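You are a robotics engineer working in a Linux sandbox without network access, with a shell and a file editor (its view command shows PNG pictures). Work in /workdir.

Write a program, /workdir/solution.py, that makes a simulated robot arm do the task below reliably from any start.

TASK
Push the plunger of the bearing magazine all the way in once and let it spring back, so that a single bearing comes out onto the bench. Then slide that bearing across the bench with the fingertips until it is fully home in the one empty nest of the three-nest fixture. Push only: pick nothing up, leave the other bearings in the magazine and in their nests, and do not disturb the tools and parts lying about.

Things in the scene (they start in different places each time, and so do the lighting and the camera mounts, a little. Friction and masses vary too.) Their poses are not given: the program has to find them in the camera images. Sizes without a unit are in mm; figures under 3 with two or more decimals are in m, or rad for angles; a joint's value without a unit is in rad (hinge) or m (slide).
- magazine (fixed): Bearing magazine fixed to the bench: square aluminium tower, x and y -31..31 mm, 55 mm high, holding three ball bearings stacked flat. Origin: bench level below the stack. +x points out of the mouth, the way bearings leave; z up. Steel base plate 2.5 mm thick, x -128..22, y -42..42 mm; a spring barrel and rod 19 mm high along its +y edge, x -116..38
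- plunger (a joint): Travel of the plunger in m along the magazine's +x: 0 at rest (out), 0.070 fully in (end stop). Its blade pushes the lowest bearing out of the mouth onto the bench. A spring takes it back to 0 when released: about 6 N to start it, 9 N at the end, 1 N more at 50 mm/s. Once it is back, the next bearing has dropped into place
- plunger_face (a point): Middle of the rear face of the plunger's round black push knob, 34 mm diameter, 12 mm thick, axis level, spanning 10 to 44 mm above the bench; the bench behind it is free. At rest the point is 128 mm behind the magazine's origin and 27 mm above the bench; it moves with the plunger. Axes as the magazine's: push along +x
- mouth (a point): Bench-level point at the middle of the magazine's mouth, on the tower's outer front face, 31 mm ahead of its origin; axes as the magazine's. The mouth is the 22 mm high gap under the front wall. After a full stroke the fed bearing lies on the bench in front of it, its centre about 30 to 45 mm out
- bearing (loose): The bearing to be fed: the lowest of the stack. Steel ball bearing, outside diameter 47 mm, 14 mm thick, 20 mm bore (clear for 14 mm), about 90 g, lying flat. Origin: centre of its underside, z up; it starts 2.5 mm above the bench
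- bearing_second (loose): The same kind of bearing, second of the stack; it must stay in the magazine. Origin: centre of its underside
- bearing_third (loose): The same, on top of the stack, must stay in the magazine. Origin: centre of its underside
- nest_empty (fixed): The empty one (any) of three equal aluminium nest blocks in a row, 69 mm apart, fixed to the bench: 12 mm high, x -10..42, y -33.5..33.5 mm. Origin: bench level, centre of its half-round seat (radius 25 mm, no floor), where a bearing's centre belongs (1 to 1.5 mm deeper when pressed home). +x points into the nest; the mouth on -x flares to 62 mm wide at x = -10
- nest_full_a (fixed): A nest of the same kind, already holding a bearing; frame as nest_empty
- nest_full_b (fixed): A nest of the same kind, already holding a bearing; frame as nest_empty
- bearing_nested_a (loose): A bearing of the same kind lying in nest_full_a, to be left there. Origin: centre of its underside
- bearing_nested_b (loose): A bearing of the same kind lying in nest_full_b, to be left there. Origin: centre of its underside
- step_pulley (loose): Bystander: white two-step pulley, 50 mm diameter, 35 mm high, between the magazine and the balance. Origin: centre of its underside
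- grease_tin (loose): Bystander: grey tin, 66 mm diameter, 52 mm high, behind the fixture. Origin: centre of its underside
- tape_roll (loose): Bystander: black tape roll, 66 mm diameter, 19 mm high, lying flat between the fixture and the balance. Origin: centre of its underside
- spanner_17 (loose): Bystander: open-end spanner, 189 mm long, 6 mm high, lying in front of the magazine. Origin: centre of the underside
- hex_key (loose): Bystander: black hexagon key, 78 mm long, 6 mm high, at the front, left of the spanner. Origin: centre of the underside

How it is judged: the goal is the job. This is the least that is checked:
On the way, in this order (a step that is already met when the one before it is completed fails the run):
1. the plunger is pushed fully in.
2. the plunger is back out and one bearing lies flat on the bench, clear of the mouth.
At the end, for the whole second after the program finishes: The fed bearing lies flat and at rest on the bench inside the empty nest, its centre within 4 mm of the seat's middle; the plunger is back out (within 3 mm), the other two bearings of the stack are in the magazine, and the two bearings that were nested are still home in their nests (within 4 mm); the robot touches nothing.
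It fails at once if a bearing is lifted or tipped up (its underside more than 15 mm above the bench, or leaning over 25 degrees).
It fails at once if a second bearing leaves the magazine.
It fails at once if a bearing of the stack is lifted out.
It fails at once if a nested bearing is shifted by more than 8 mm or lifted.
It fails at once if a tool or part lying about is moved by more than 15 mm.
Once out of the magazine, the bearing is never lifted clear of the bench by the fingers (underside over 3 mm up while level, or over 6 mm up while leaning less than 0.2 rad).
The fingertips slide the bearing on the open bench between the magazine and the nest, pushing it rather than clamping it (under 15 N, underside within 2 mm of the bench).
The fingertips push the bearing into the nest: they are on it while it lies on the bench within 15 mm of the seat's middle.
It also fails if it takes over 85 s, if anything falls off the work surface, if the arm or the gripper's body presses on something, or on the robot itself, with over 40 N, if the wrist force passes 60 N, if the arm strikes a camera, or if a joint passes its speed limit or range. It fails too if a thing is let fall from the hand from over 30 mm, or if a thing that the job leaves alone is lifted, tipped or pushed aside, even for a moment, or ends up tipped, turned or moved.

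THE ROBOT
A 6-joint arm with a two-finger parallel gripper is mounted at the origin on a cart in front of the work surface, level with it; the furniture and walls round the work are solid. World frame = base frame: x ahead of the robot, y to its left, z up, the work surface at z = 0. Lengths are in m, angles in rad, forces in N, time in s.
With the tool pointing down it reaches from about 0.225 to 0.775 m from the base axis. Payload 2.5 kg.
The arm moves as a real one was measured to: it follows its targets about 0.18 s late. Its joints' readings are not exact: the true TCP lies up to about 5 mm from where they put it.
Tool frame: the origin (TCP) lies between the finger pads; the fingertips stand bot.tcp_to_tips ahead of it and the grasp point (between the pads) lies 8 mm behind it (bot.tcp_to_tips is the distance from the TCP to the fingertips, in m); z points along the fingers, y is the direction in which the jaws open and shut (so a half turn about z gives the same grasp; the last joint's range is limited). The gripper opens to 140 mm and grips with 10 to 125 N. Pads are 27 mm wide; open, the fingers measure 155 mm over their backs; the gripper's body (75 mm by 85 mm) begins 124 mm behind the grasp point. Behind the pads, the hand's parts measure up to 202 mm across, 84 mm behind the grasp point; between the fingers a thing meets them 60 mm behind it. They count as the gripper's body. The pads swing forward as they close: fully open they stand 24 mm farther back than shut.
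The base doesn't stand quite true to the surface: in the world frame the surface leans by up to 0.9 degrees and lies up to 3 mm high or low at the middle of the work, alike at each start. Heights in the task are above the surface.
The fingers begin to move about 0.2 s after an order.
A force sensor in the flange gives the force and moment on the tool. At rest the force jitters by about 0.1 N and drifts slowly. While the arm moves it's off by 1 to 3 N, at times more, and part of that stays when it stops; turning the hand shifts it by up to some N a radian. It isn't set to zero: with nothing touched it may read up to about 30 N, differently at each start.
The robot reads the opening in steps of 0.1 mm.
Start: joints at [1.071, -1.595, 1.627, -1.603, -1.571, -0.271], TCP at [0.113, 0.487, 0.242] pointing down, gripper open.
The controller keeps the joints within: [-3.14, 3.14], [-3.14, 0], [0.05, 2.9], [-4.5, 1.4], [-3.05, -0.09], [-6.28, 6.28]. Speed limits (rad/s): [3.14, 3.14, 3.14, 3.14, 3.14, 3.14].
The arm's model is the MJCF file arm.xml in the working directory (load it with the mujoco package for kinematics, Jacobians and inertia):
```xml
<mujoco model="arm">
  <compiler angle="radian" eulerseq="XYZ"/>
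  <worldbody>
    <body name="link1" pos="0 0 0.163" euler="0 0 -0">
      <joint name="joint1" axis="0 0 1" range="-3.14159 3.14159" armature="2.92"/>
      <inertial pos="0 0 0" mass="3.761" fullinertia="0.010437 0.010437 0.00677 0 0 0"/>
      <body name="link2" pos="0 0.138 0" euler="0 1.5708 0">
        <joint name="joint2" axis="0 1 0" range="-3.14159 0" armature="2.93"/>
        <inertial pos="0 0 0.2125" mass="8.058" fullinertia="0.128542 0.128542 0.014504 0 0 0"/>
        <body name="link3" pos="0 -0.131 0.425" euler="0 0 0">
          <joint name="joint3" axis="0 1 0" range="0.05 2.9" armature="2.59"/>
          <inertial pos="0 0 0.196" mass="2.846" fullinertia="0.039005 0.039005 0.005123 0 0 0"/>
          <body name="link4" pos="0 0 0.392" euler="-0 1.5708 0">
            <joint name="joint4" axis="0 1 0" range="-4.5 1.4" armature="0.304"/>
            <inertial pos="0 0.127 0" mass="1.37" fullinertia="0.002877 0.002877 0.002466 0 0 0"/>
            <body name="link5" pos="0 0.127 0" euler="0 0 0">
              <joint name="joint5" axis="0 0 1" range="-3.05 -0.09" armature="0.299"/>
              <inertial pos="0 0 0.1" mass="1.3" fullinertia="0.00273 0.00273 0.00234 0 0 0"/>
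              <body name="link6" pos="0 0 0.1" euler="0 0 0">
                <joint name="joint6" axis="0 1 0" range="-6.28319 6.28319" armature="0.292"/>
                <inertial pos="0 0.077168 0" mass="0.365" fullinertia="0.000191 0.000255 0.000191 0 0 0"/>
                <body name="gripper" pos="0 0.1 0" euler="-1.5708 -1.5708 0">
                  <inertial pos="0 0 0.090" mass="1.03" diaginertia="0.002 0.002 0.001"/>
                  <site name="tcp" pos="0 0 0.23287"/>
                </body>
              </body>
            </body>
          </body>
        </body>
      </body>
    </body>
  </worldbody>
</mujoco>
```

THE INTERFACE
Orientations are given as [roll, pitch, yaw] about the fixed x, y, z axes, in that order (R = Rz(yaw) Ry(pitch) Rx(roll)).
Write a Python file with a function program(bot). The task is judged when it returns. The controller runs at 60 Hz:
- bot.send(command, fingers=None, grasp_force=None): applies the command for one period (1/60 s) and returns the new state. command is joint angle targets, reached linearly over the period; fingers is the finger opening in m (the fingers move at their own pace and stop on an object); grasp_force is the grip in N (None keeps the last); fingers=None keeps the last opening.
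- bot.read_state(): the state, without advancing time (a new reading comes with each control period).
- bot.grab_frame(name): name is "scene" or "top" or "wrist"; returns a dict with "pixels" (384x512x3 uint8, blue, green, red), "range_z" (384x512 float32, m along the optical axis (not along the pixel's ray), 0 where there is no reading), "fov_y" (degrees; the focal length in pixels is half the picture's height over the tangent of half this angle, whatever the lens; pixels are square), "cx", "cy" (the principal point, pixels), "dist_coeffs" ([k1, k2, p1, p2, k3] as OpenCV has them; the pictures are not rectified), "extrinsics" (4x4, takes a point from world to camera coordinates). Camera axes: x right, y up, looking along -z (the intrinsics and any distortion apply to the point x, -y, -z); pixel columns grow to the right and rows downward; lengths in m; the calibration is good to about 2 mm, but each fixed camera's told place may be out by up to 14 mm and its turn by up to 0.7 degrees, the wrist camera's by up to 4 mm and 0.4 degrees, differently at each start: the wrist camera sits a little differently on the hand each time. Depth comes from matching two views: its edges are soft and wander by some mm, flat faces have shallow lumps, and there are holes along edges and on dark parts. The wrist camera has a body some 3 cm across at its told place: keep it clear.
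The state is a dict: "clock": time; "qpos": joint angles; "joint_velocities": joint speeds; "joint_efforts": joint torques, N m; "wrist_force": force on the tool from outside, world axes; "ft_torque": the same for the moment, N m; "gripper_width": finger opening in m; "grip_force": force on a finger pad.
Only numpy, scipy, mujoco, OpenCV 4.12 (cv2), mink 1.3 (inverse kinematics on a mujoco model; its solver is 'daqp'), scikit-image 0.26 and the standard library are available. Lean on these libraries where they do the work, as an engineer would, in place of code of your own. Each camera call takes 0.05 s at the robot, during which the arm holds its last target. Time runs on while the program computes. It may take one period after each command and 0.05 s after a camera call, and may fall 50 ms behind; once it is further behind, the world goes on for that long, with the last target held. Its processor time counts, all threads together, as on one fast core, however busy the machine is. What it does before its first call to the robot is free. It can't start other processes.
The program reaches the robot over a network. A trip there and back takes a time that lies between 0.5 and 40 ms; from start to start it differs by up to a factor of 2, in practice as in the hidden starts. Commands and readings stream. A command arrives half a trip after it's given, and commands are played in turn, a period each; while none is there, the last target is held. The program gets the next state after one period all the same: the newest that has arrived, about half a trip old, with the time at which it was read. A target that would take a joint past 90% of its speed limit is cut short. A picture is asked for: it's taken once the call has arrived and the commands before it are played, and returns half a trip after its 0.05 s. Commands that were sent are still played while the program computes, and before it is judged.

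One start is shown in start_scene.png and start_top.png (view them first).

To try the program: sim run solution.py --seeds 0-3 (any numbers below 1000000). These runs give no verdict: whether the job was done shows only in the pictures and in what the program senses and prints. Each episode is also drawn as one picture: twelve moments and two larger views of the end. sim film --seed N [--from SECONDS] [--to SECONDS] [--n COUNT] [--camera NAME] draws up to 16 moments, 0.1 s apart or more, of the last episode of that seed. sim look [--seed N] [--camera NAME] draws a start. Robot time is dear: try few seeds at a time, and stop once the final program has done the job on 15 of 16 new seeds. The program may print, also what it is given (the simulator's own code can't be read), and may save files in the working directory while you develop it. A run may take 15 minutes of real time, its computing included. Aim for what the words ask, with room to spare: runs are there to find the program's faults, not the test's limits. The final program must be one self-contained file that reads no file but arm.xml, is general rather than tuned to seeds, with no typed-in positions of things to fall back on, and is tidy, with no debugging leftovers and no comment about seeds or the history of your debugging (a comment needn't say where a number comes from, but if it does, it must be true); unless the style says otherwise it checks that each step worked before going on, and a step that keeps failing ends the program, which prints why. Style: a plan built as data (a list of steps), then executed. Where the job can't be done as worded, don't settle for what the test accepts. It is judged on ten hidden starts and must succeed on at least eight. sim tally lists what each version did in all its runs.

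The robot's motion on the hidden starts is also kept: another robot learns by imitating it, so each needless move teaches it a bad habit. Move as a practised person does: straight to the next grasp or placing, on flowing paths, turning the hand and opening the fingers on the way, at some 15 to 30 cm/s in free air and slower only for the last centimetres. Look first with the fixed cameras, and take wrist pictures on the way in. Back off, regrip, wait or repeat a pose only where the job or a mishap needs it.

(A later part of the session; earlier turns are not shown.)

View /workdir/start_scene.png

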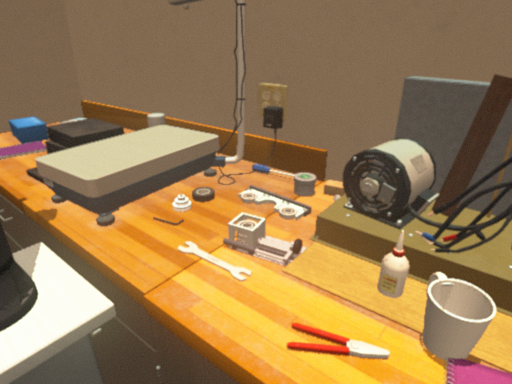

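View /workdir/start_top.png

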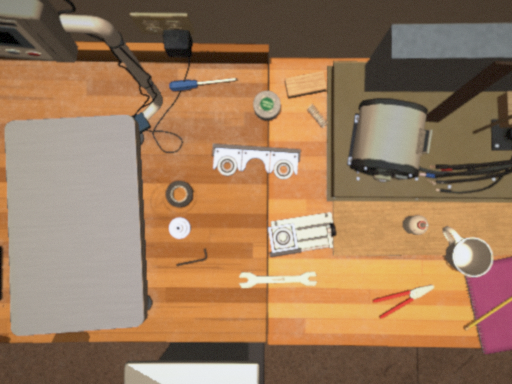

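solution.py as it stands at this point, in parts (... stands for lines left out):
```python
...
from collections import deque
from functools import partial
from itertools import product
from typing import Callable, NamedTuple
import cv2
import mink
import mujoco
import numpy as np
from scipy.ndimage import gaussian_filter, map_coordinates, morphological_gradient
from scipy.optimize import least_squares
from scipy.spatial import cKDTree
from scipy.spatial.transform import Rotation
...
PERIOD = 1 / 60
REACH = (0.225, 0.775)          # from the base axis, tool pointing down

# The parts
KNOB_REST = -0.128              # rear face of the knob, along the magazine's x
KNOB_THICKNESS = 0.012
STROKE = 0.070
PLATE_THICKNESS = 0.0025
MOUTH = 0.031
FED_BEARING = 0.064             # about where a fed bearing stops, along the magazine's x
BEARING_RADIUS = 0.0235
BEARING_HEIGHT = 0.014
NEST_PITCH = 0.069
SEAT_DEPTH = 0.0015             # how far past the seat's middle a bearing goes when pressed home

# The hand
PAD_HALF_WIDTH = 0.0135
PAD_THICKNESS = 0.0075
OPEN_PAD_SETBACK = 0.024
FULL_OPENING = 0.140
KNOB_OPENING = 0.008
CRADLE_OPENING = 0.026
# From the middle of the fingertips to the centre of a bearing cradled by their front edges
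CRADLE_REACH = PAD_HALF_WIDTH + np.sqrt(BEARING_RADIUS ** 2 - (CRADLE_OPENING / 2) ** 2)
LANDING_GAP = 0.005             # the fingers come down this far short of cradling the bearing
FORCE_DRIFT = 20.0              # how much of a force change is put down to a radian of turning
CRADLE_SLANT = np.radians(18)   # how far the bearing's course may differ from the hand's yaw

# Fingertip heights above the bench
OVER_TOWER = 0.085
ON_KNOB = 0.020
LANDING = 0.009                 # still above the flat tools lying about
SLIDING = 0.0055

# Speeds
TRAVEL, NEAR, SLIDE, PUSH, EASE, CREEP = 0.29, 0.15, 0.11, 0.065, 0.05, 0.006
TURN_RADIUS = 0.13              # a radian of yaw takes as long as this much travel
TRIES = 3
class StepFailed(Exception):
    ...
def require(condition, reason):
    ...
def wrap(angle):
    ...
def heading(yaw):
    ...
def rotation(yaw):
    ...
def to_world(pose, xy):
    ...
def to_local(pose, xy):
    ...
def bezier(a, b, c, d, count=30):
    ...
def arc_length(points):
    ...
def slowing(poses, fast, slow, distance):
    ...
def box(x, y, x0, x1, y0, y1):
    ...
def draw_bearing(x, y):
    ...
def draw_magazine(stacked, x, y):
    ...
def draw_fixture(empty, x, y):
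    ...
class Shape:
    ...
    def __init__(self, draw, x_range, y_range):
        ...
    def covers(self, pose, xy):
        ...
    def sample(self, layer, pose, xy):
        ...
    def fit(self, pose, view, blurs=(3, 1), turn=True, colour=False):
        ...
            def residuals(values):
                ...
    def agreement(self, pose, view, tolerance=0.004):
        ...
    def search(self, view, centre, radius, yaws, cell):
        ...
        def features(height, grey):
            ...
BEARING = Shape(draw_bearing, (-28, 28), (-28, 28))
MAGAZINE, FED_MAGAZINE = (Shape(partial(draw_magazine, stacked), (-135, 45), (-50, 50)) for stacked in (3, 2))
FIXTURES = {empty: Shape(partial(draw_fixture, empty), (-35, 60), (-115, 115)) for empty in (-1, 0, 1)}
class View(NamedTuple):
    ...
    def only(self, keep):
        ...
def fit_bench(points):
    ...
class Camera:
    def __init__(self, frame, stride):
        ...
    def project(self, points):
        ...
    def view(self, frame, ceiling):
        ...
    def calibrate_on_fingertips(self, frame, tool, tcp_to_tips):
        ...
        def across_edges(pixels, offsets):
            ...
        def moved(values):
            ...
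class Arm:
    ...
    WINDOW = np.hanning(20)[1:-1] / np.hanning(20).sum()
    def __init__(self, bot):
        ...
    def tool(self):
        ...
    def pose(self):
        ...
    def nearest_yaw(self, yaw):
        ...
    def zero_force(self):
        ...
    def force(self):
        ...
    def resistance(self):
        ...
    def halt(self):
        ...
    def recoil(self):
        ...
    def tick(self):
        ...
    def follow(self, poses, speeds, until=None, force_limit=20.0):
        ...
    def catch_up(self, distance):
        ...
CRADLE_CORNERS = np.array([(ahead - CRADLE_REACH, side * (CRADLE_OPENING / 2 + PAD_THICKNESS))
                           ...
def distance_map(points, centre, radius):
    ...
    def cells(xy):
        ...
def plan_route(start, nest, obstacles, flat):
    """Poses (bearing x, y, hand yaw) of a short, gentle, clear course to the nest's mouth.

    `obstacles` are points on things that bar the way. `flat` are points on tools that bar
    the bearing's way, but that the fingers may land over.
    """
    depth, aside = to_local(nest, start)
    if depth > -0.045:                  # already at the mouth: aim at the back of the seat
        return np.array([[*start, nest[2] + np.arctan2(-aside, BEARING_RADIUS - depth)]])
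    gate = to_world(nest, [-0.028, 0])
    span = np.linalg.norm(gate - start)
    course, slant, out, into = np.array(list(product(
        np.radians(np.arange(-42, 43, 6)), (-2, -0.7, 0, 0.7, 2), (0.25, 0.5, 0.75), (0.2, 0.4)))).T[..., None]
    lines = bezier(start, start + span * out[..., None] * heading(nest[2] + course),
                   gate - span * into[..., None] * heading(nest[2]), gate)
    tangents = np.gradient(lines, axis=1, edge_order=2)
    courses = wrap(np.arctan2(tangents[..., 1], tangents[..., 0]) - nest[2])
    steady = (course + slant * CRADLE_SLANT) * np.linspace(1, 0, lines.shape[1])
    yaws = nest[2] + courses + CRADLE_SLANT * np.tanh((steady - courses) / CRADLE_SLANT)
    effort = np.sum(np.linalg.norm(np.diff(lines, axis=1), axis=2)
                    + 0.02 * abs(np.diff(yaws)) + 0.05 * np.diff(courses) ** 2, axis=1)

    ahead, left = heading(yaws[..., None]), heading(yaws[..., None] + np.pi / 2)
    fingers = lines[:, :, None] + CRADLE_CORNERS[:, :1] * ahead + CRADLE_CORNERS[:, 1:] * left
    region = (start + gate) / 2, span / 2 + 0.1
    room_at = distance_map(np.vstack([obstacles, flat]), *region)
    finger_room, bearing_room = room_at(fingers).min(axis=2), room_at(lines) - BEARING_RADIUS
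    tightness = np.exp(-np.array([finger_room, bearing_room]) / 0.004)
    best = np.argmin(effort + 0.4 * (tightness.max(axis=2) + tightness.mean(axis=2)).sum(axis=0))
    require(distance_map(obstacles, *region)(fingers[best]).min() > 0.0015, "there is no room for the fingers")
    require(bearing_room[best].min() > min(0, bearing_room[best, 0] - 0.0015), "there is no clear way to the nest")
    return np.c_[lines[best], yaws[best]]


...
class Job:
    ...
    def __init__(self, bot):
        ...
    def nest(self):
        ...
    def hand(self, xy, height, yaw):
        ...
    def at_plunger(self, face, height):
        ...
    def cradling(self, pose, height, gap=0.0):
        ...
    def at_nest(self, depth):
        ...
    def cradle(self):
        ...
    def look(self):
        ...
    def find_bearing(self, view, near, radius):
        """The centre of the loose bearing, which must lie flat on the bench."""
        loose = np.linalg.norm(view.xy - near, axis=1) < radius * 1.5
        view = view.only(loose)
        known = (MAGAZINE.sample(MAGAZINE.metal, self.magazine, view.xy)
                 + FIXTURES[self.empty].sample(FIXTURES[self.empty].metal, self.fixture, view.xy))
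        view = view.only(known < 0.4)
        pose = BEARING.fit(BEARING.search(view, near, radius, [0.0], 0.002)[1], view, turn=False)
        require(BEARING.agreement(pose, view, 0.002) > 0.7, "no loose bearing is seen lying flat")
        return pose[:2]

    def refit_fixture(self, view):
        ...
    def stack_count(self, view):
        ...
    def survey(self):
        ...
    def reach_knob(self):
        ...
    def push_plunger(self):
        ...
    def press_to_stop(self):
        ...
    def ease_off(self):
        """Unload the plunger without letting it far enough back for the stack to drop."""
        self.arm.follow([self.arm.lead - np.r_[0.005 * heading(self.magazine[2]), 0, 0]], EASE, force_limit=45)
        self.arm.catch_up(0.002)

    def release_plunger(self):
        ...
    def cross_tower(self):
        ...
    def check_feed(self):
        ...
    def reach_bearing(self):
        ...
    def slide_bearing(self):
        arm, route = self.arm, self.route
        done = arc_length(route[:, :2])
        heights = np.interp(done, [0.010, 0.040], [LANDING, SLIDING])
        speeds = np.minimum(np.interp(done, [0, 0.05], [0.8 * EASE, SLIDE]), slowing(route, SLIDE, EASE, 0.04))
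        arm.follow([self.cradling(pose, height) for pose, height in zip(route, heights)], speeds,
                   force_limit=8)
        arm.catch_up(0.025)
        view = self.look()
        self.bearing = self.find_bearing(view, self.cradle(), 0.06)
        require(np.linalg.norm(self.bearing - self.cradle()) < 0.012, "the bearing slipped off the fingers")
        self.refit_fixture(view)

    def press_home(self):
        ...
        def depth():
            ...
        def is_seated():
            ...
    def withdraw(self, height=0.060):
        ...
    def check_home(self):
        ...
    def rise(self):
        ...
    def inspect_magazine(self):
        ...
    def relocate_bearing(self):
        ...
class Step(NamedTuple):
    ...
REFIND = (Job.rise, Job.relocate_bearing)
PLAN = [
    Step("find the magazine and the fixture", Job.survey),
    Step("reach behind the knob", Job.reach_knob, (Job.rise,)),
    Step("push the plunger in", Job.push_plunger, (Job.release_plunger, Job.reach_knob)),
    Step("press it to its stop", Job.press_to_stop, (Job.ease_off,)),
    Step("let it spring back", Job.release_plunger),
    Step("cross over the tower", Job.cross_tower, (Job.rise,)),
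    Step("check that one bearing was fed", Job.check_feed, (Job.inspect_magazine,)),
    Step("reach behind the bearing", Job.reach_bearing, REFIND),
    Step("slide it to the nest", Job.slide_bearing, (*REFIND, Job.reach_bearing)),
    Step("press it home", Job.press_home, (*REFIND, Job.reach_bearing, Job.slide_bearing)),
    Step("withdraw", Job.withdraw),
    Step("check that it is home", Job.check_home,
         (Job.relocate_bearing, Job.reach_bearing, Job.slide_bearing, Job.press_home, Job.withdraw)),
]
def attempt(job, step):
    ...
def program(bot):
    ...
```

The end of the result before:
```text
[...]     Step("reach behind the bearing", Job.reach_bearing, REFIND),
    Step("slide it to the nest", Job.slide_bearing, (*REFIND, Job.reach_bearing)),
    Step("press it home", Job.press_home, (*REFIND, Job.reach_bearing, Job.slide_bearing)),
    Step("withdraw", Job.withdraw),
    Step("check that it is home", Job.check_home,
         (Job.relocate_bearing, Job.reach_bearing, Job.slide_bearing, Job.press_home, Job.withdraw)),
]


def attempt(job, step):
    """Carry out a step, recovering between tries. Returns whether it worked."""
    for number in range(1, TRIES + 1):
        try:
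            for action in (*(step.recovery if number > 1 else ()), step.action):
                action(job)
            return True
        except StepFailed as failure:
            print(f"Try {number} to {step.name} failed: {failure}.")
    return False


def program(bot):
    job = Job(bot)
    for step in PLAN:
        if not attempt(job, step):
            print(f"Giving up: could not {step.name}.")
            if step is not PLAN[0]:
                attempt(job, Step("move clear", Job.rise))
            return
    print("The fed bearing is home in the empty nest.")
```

```bash
cd /workdir; python - <<'E'
s=open('solution.py').read()
def rep(a,b):
    global s
    assert s.count(a)==1,a
    s=s.replace(a,b)
rep('''    course, slant, out, into = np.array(list(product(
        np.radians(np.arange(-42, 43, 6)), (-2, -0.7, 0, 0.7, 2), (0.25, 0.5, 0.75), (0.2, 0.4)))).T[..., None]
''','''    candidates = product(np.radians(np.arange(-42, 43, 6)),     # first course, from the nest's axis
                         (-2, -0.7, 0, 0.7, 2),                 # the hand's first slant to that course
                         (0.25, 0.5, 0.75), (0.2, 0.4))         # the curve's handles, out and in
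    course, slant, out, into = np.array(list(candidates)).T[..., None]
''')
rep('''    require(distance_map(obstacles, *region)(fingers[best]).min() > 0.0015, "there''','''    require(distance_map(obstacles, *region)(fingers[best]).min() > 0.0015,
            "there''')
rep('''bearing_room[best, 0] - 0.0015), "there''','''bearing_room[best, 0] - 0.0015),
            "there''')
rep('''        self.arm.follow([self.arm.lead - np.r_[0.005 * heading(self.magazine[2]), 0, 0]], EASE, force_limit=45)
''','''        back = np.r_[-0.005 * heading(self.magazine[2]), 0, 0]
        self.arm.follow([self.arm.lead + back], EASE, force_limit=45)
''')
rep("[0.8 * EASE, SLIDE]), slowing","[0.8 * EASE, SLIDE]),\n                            slowing")
rep('''FORCE_DRIFT = 20.0              # how much of a force change is put down to a radian of turning
CRADLE_SLANT = np.radians(18)   # how far the bearing's course may differ from the hand's yaw
''','''CRADLE_SLANT = np.radians(18)   # how far the bearing's course may differ from the hand's yaw
FORCE_DRIFT = 20.0              # how much of a force change is put down to a radian of turning
''')
rep("FED_BEARING = 0.064             # about where a fed bearing stops,","FED_BEARING = 0.064             # where to look for the fed bearing,")
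rep('''        loose = np.linalg.norm(view.xy - near, axis=1) < radius * 1.5
        view = view.only(loose)
''','''        view = view.only(np.linalg.norm(view.xy - near, axis=1) < radius * 1.5)
''')
open('solution.py','w').write(s)
import sys,pickle,glob,numpy as np
sys.path[:0]=['.']
import solution as S
for p in sorted(glob.glob('dev/run_*'))[:10]:
    L,F,M=pickle.load(open(p,'rb'));f=F[1][1];v=S.Camera(f,1).view(f,.3);r=[]
    for o in(0,.003,.005):
        m=np.array([.5+o,o]);Y=np.radians(np.arange(-180,180,10)+o*1000)
        c=sorted(round(s.search(v,m,.42,Y,.008)[0]) for s in S.FIXTURES.values())
        cs=[S.MAGAZINE.search(v,m,.42,[y],.008) for y in Y];b=min(cs,key=lambda c:c[0]);o2=min(c[0] for c in cs if abs(S.wrap(c[1][2]-b[1][2]))>.6)
        r.append((c[:2],round(b[0]),round(o2)))
    print(r)
E
```

```bash
cd /workdir; sim run solution.py --seeds 100-107
```

```text
[([24, 49], 45, 143), ([19, 49], 42, 143), ([19, 52], 39, 144)]
[([19, 53], 33, 142), ([24, 53], 37, 141), ([19, 54], 49, 137)]
[([23, 43], 22, 153), ([19, 45], 36, 156), ([19, 46], 36, 155)]
[([19, 51], 27, 146), ([26, 50], 38, 150), ([17, 51], 36, 138)]
[([20, 48], 44, 138), ([18, 47], 48, 141), ([17, 48], 45, 142)]
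[([19, 54], 40, 154), ([24, 50], 31, 143), ([21, 53], 26, 149)]
[([18, 51], 38, 145), ([22, 51], 31, 148), ([18, 49], 37, 144)]
[([23, 55], 37, 144), ([16, 51], 33, 140), ([17, 52], 25, 144)]
[([24, 48], 40, 139), ([19, 47], 54, 136), ([18, 48], 37, 142)]
[([18, 47], 42, 136), ([22, 50], 34, 141), ([21, 49], 37, 145)]
```

```text
seed 100: ran (16.95 s, 0.22 s of it while the program computed)
  peaks (forces smoothed over 0.04 s; joint_speed as a share of its limit): {'wrist_N': 19.72, 'joint_speed': 0.59}
  printed:
    The fed bearing is home in the empty nest.
seed 101: ran (15.96 s, 0.21 s of it while the program computed)
  peaks (forces smoothed over 0.04 s; joint_speed as a share of its limit): {'wrist_N': 19.58, 'joint_speed': 0.57}
  printed:
    The fed bearing is home in the empty nest.
seed 102: ran (16.6 s, 0.41 s of it while the program computed)
  peaks (forces smoothed over 0.04 s; joint_speed as a share of its limit): {'wrist_N': 20.03, 'joint_speed': 0.58}
  printed:
    The fed bearing is home in the empty nest.
seed 103: ran (16.49 s, 0.23 s of it while the program computed)
  peaks (forces smoothed over 0.04 s; joint_speed as a share of its limit): {'wrist_N': 19.8, 'joint_speed': 0.55}
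  printed:
    The fed bearing is home in the empty nest.
seed 104: ran (16.5 s, 0.19 s of it while the program computed)
  peaks (forces smoothed over 0.04 s; joint_speed as a share of its limit): {'wrist_N': 21.17, 'joint_speed': 0.59}
  printed:
    The fed bearing is home in the empty nest.
seed 105: ran (15.85 s, 0.21 s of it while the program computed)
  peaks (forces smoothed over 0.04 s; joint_speed as a share of its limit): {'wrist_N': 20.03, 'joint_speed': 0.58}
  printed:
    The fed bearing is home in the empty nest.
seed 106: ran (16.05 s, 0.22 s of it while the program computed)
  peaks (forces smoothed over 0.04 s; joint_speed as a share of its limit): {'wrist_N': 21.18, 'joint_speed': 0.57}
  printed:
    The fed bearing is home in the empty nest.
seed 107: ran (16.03 s, 0.17 s of it while the program computed)
  peaks (forces smoothed over 0.04 s; joint_speed as a share of its limit): {'wrist_N': 22.96, 'joint_speed': 0.56}
  printed:
    The fed bearing is home in the empty nest.
seed 100 drawn, picture: /workdir/pics/film_29_100.png
seed 101 drawn, picture: /workdir/pics/film_29_101.png
seed 102 drawn, picture: /workdir/pics/film_29_102.png
seed 103 drawn, picture: /workdir/pics/film_29_103.png
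seed 104 drawn, picture: /workdir/pics/film_29_104.png
seed 105 drawn, picture: /workdir/pics/film_29_105.png
seed 106 drawn, picture: /workdir/pics/film_29_106.png
seed 107 drawn, picture: /workdir/pics/film_29_107.png
8 run
```

```bash
cd /workdir; sim run solution.py --seeds 108-115 | grep -v drawn; python -c "
import cv2;print(cv2.imread('pics/film_29_100.png').shape)"
```

View /workdir/pics/film_29_100.png

```text
seed 108: ran (15.91 s, 0.2 s of it while the program computed)
  peaks (forces smoothed over 0.04 s; joint_speed as a share of its limit): {'wrist_N': 20.46, 'joint_speed': 0.58}
  printed:
    The fed bearing is home in the empty nest.
seed 109: ran (15.8 s, 0.3 s of it while the program computed)
  peaks (forces smoothed over 0.04 s; joint_speed as a share of its limit): {'wrist_N': 20.48, 'joint_speed': 0.59}
  printed:
    The fed bearing is home in the empty nest.
seed 110: ran (16.18 s, 0.17 s of it while the program computed)
  peaks (forces smoothed over 0.04 s; joint_speed as a share of its limit): {'wrist_N': 20.61, 'joint_speed': 0.57}
  printed:
    The fed bearing is home in the empty nest.
seed 111: ran (15.9 s, 0.15 s of it while the program computed)
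  peaks (forces smoothed over 0.04 s; joint_speed as a share of its limit): {'wrist_N': 21.28, 'joint_speed': 0.56}
  printed:
    The fed bearing is home in the empty nest.
seed 112: ran (16.77 s, 0.35 s of it while the program computed)
  peaks (forces smoothed over 0.04 s; joint_speed as a share of its limit): {'wrist_N': 20.48, 'joint_speed': 0.56}
  printed:
    The fed bearing is home in the empty nest.
seed 113: ran (16.84 s, 0.42 s of it while the program computed)
  peaks (forces smoothed over 0.04 s; joint_speed as a share of its limit): {'wrist_N': 20.29, 'joint_speed': 0.56}
  printed:
    The fed bearing is home in the empty nest.
seed 114: ran (17.21 s, 0.44 s of it while the program computed)
  peaks (forces smoothed over 0.04 s; joint_speed as a share of its limit): {'wrist_N': 20.13, 'joint_speed': 0.56}
  printed:
    The fed bearing is home in the empty nest.
seed 115: ran (17.02 s, 0.38 s of it while the program computed)
  peaks (forces smoothed over 0.04 s; joint_speed as a share of its limit): {'wrist_N': 22.34, 'joint_speed': 0.56}
  printed:
    The fed bearing is home in the empty nest.
8 run
(1125, 1200, 3)
```

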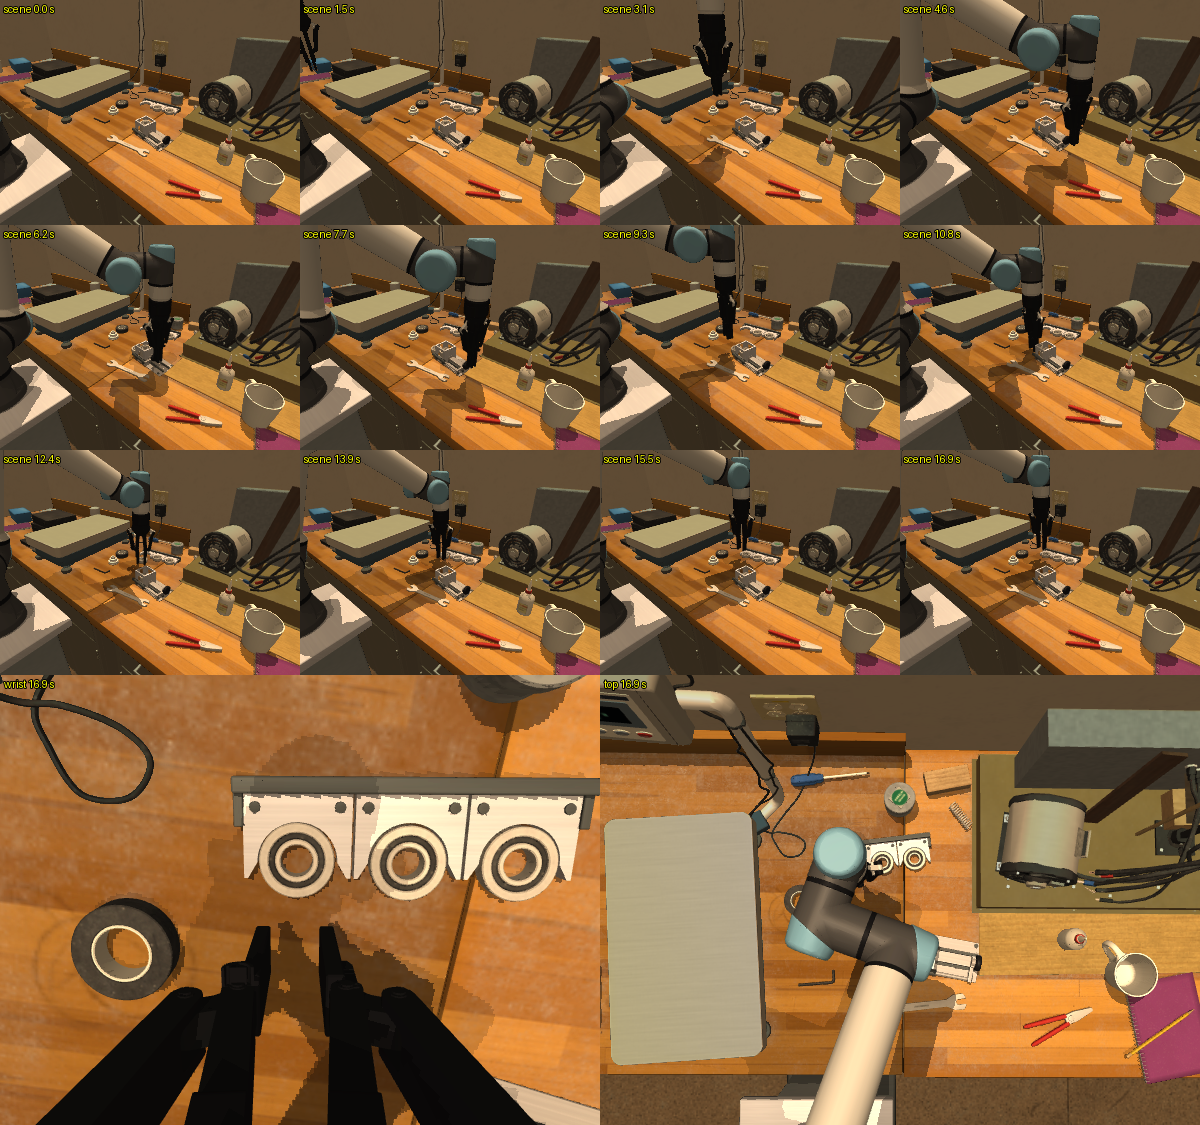

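```bash
cd /workdir; python - <<'E'
import cv2,glob,numpy as np
A=[];B=[]
for s in range(100,116):
    im=cv2.imread(sorted(glob.glob(f'pics/film_*_{s}.png'))[-1])
    A.append(cv2.resize(im[675:1025,:600],None,fx=.7,fy=.7,interpolation=cv2.INTER_AREA))
    a,b=im[75:175,80:200],im[525:625,980:1100]
    B.append(cv2.resize(np.hstack([b,cv2.convertScaleAbs(cv2.absdiff(a,b),alpha=2)]),None,fx=2,fy=2,interpolation=cv2.INTER_CUBIC))
g=lambda L:np.vstack([np.hstack(L[i:i+4]) for i in range(0,16,4)])
cv2.imwrite('dev/a.png',g(A));cv2.imwrite('dev/b.png',g(B))
E
sim tally; rm -rf __pycache__
```

View /workdir/dev/a.png

View /workdir/dev/b.png

```text
version 1, dev/cap.py: 6 runs, on seeds 0-5; peak wrist force 0 N, highest fall 0 mm, largest shift of a thing to be left alone 0 mm
version 2, dev/ex.py: 1 runs, on seeds 0; peak wrist force 2 N, highest fall 0 mm, largest shift of a thing to be left alone 0 mm
version 3, dev/logged.py: 1 runs, on seeds 0; peak wrist force 19 N, highest fall 1 mm, largest shift of a thing to be left alone 0 mm
version 4, dev/logged.py: 4 runs, on seeds 1-4; peak wrist force 23 N, highest fall 2 mm, largest shift of a thing to be left alone 0 mm
version 5, dev/logged.py: 4 runs, on seeds 5-8; peak wrist force 21 N, highest fall 2 mm, largest shift of a thing to be left alone 0 mm
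version 6, dev/logged.py: 1 runs, on seeds 9; peak wrist force 64 N, highest fall 1 mm, largest shift of a thing to be left alone 0 mm
version 7, dev/logged.py: 1 runs, on seeds 9; peak wrist force 60 N, highest fall 1 mm, largest shift of a thing to be left alone 0 mm
version 8, dev/logged.py: 1 runs, on seeds 9; peak wrist force 49 N, highest fall 1 mm, largest shift of a thing to be left alone 0 mm
version 9, dev/logged.py: 1 runs, on seeds 9; peak wrist force 21 N, highest fall 1 mm, largest shift of a thing to be left alone 0 mm
version 10, dev/logged.py: 1 runs, on seeds 9; peak wrist force 21 N, highest fall 1 mm, largest shift of a thing to be left alone 0 mm
version 11, solution.py as it stands: 16 runs, on seeds 100-115; peak wrist force 23 N, highest fall 2 mm, largest shift of a thing to be left alone 0 mm
```

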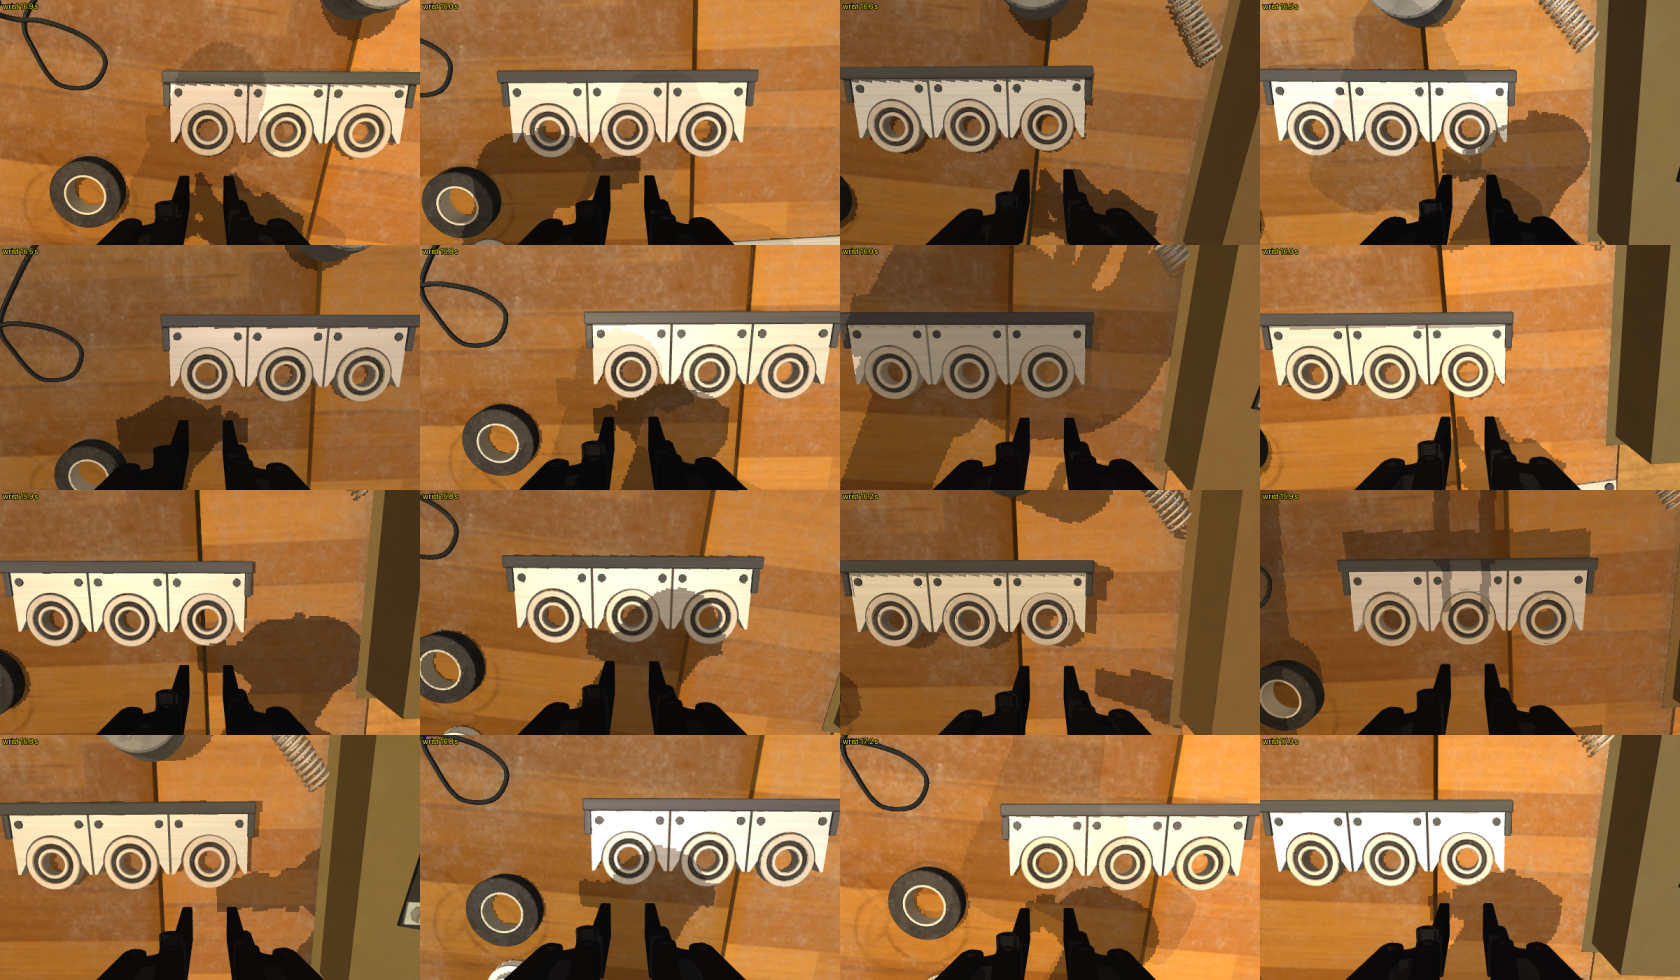

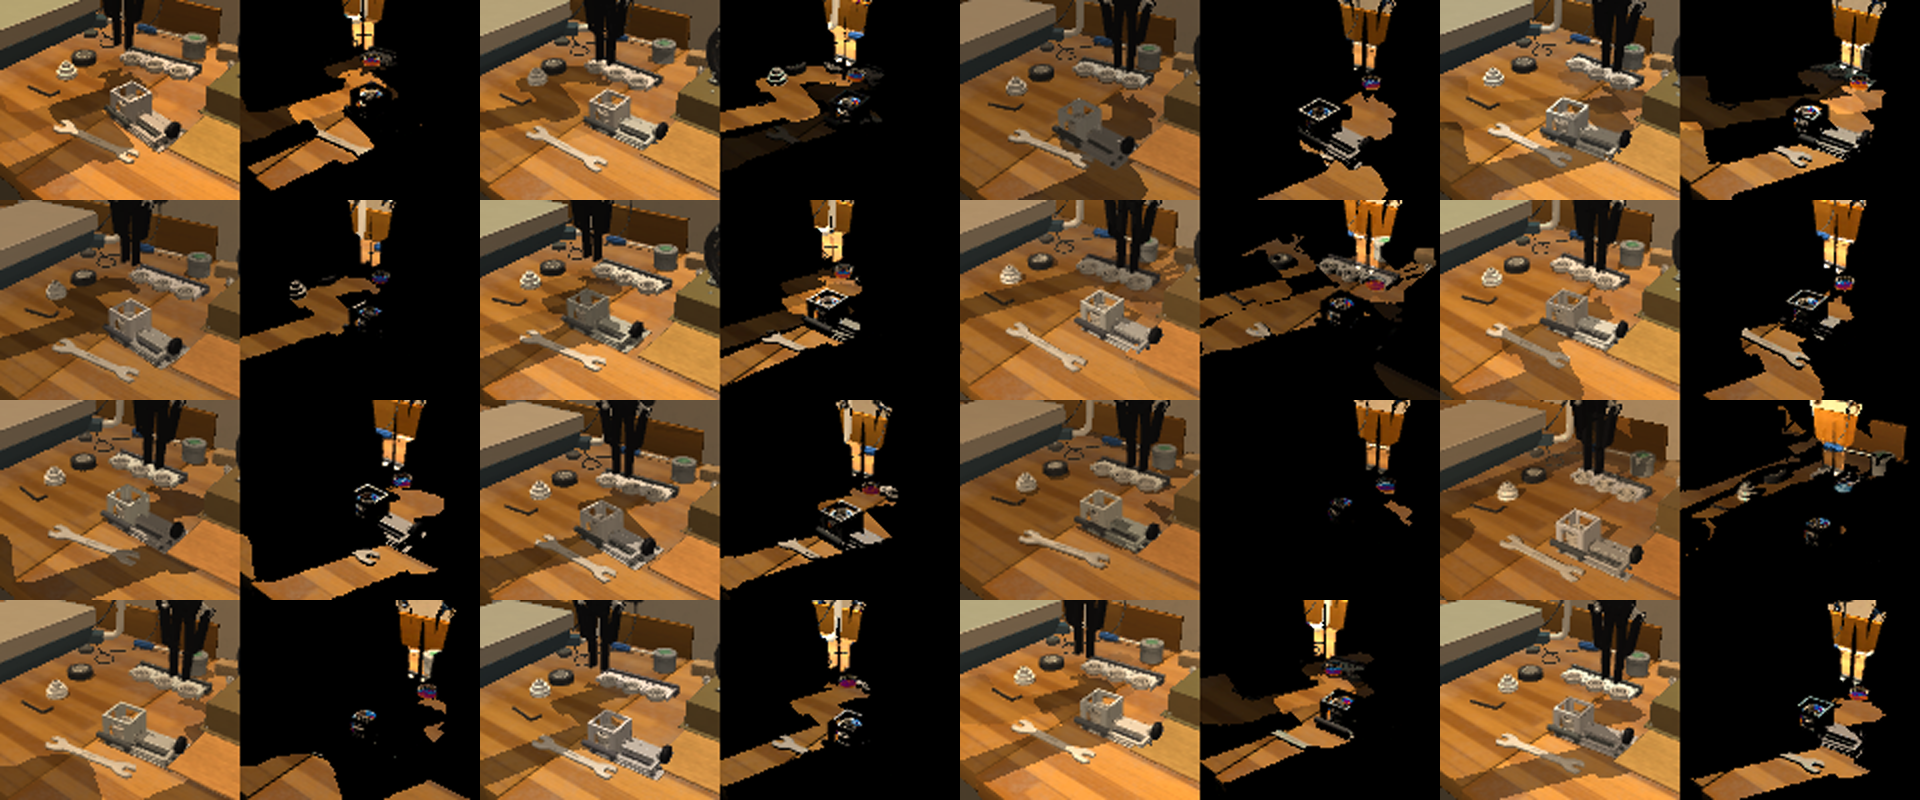

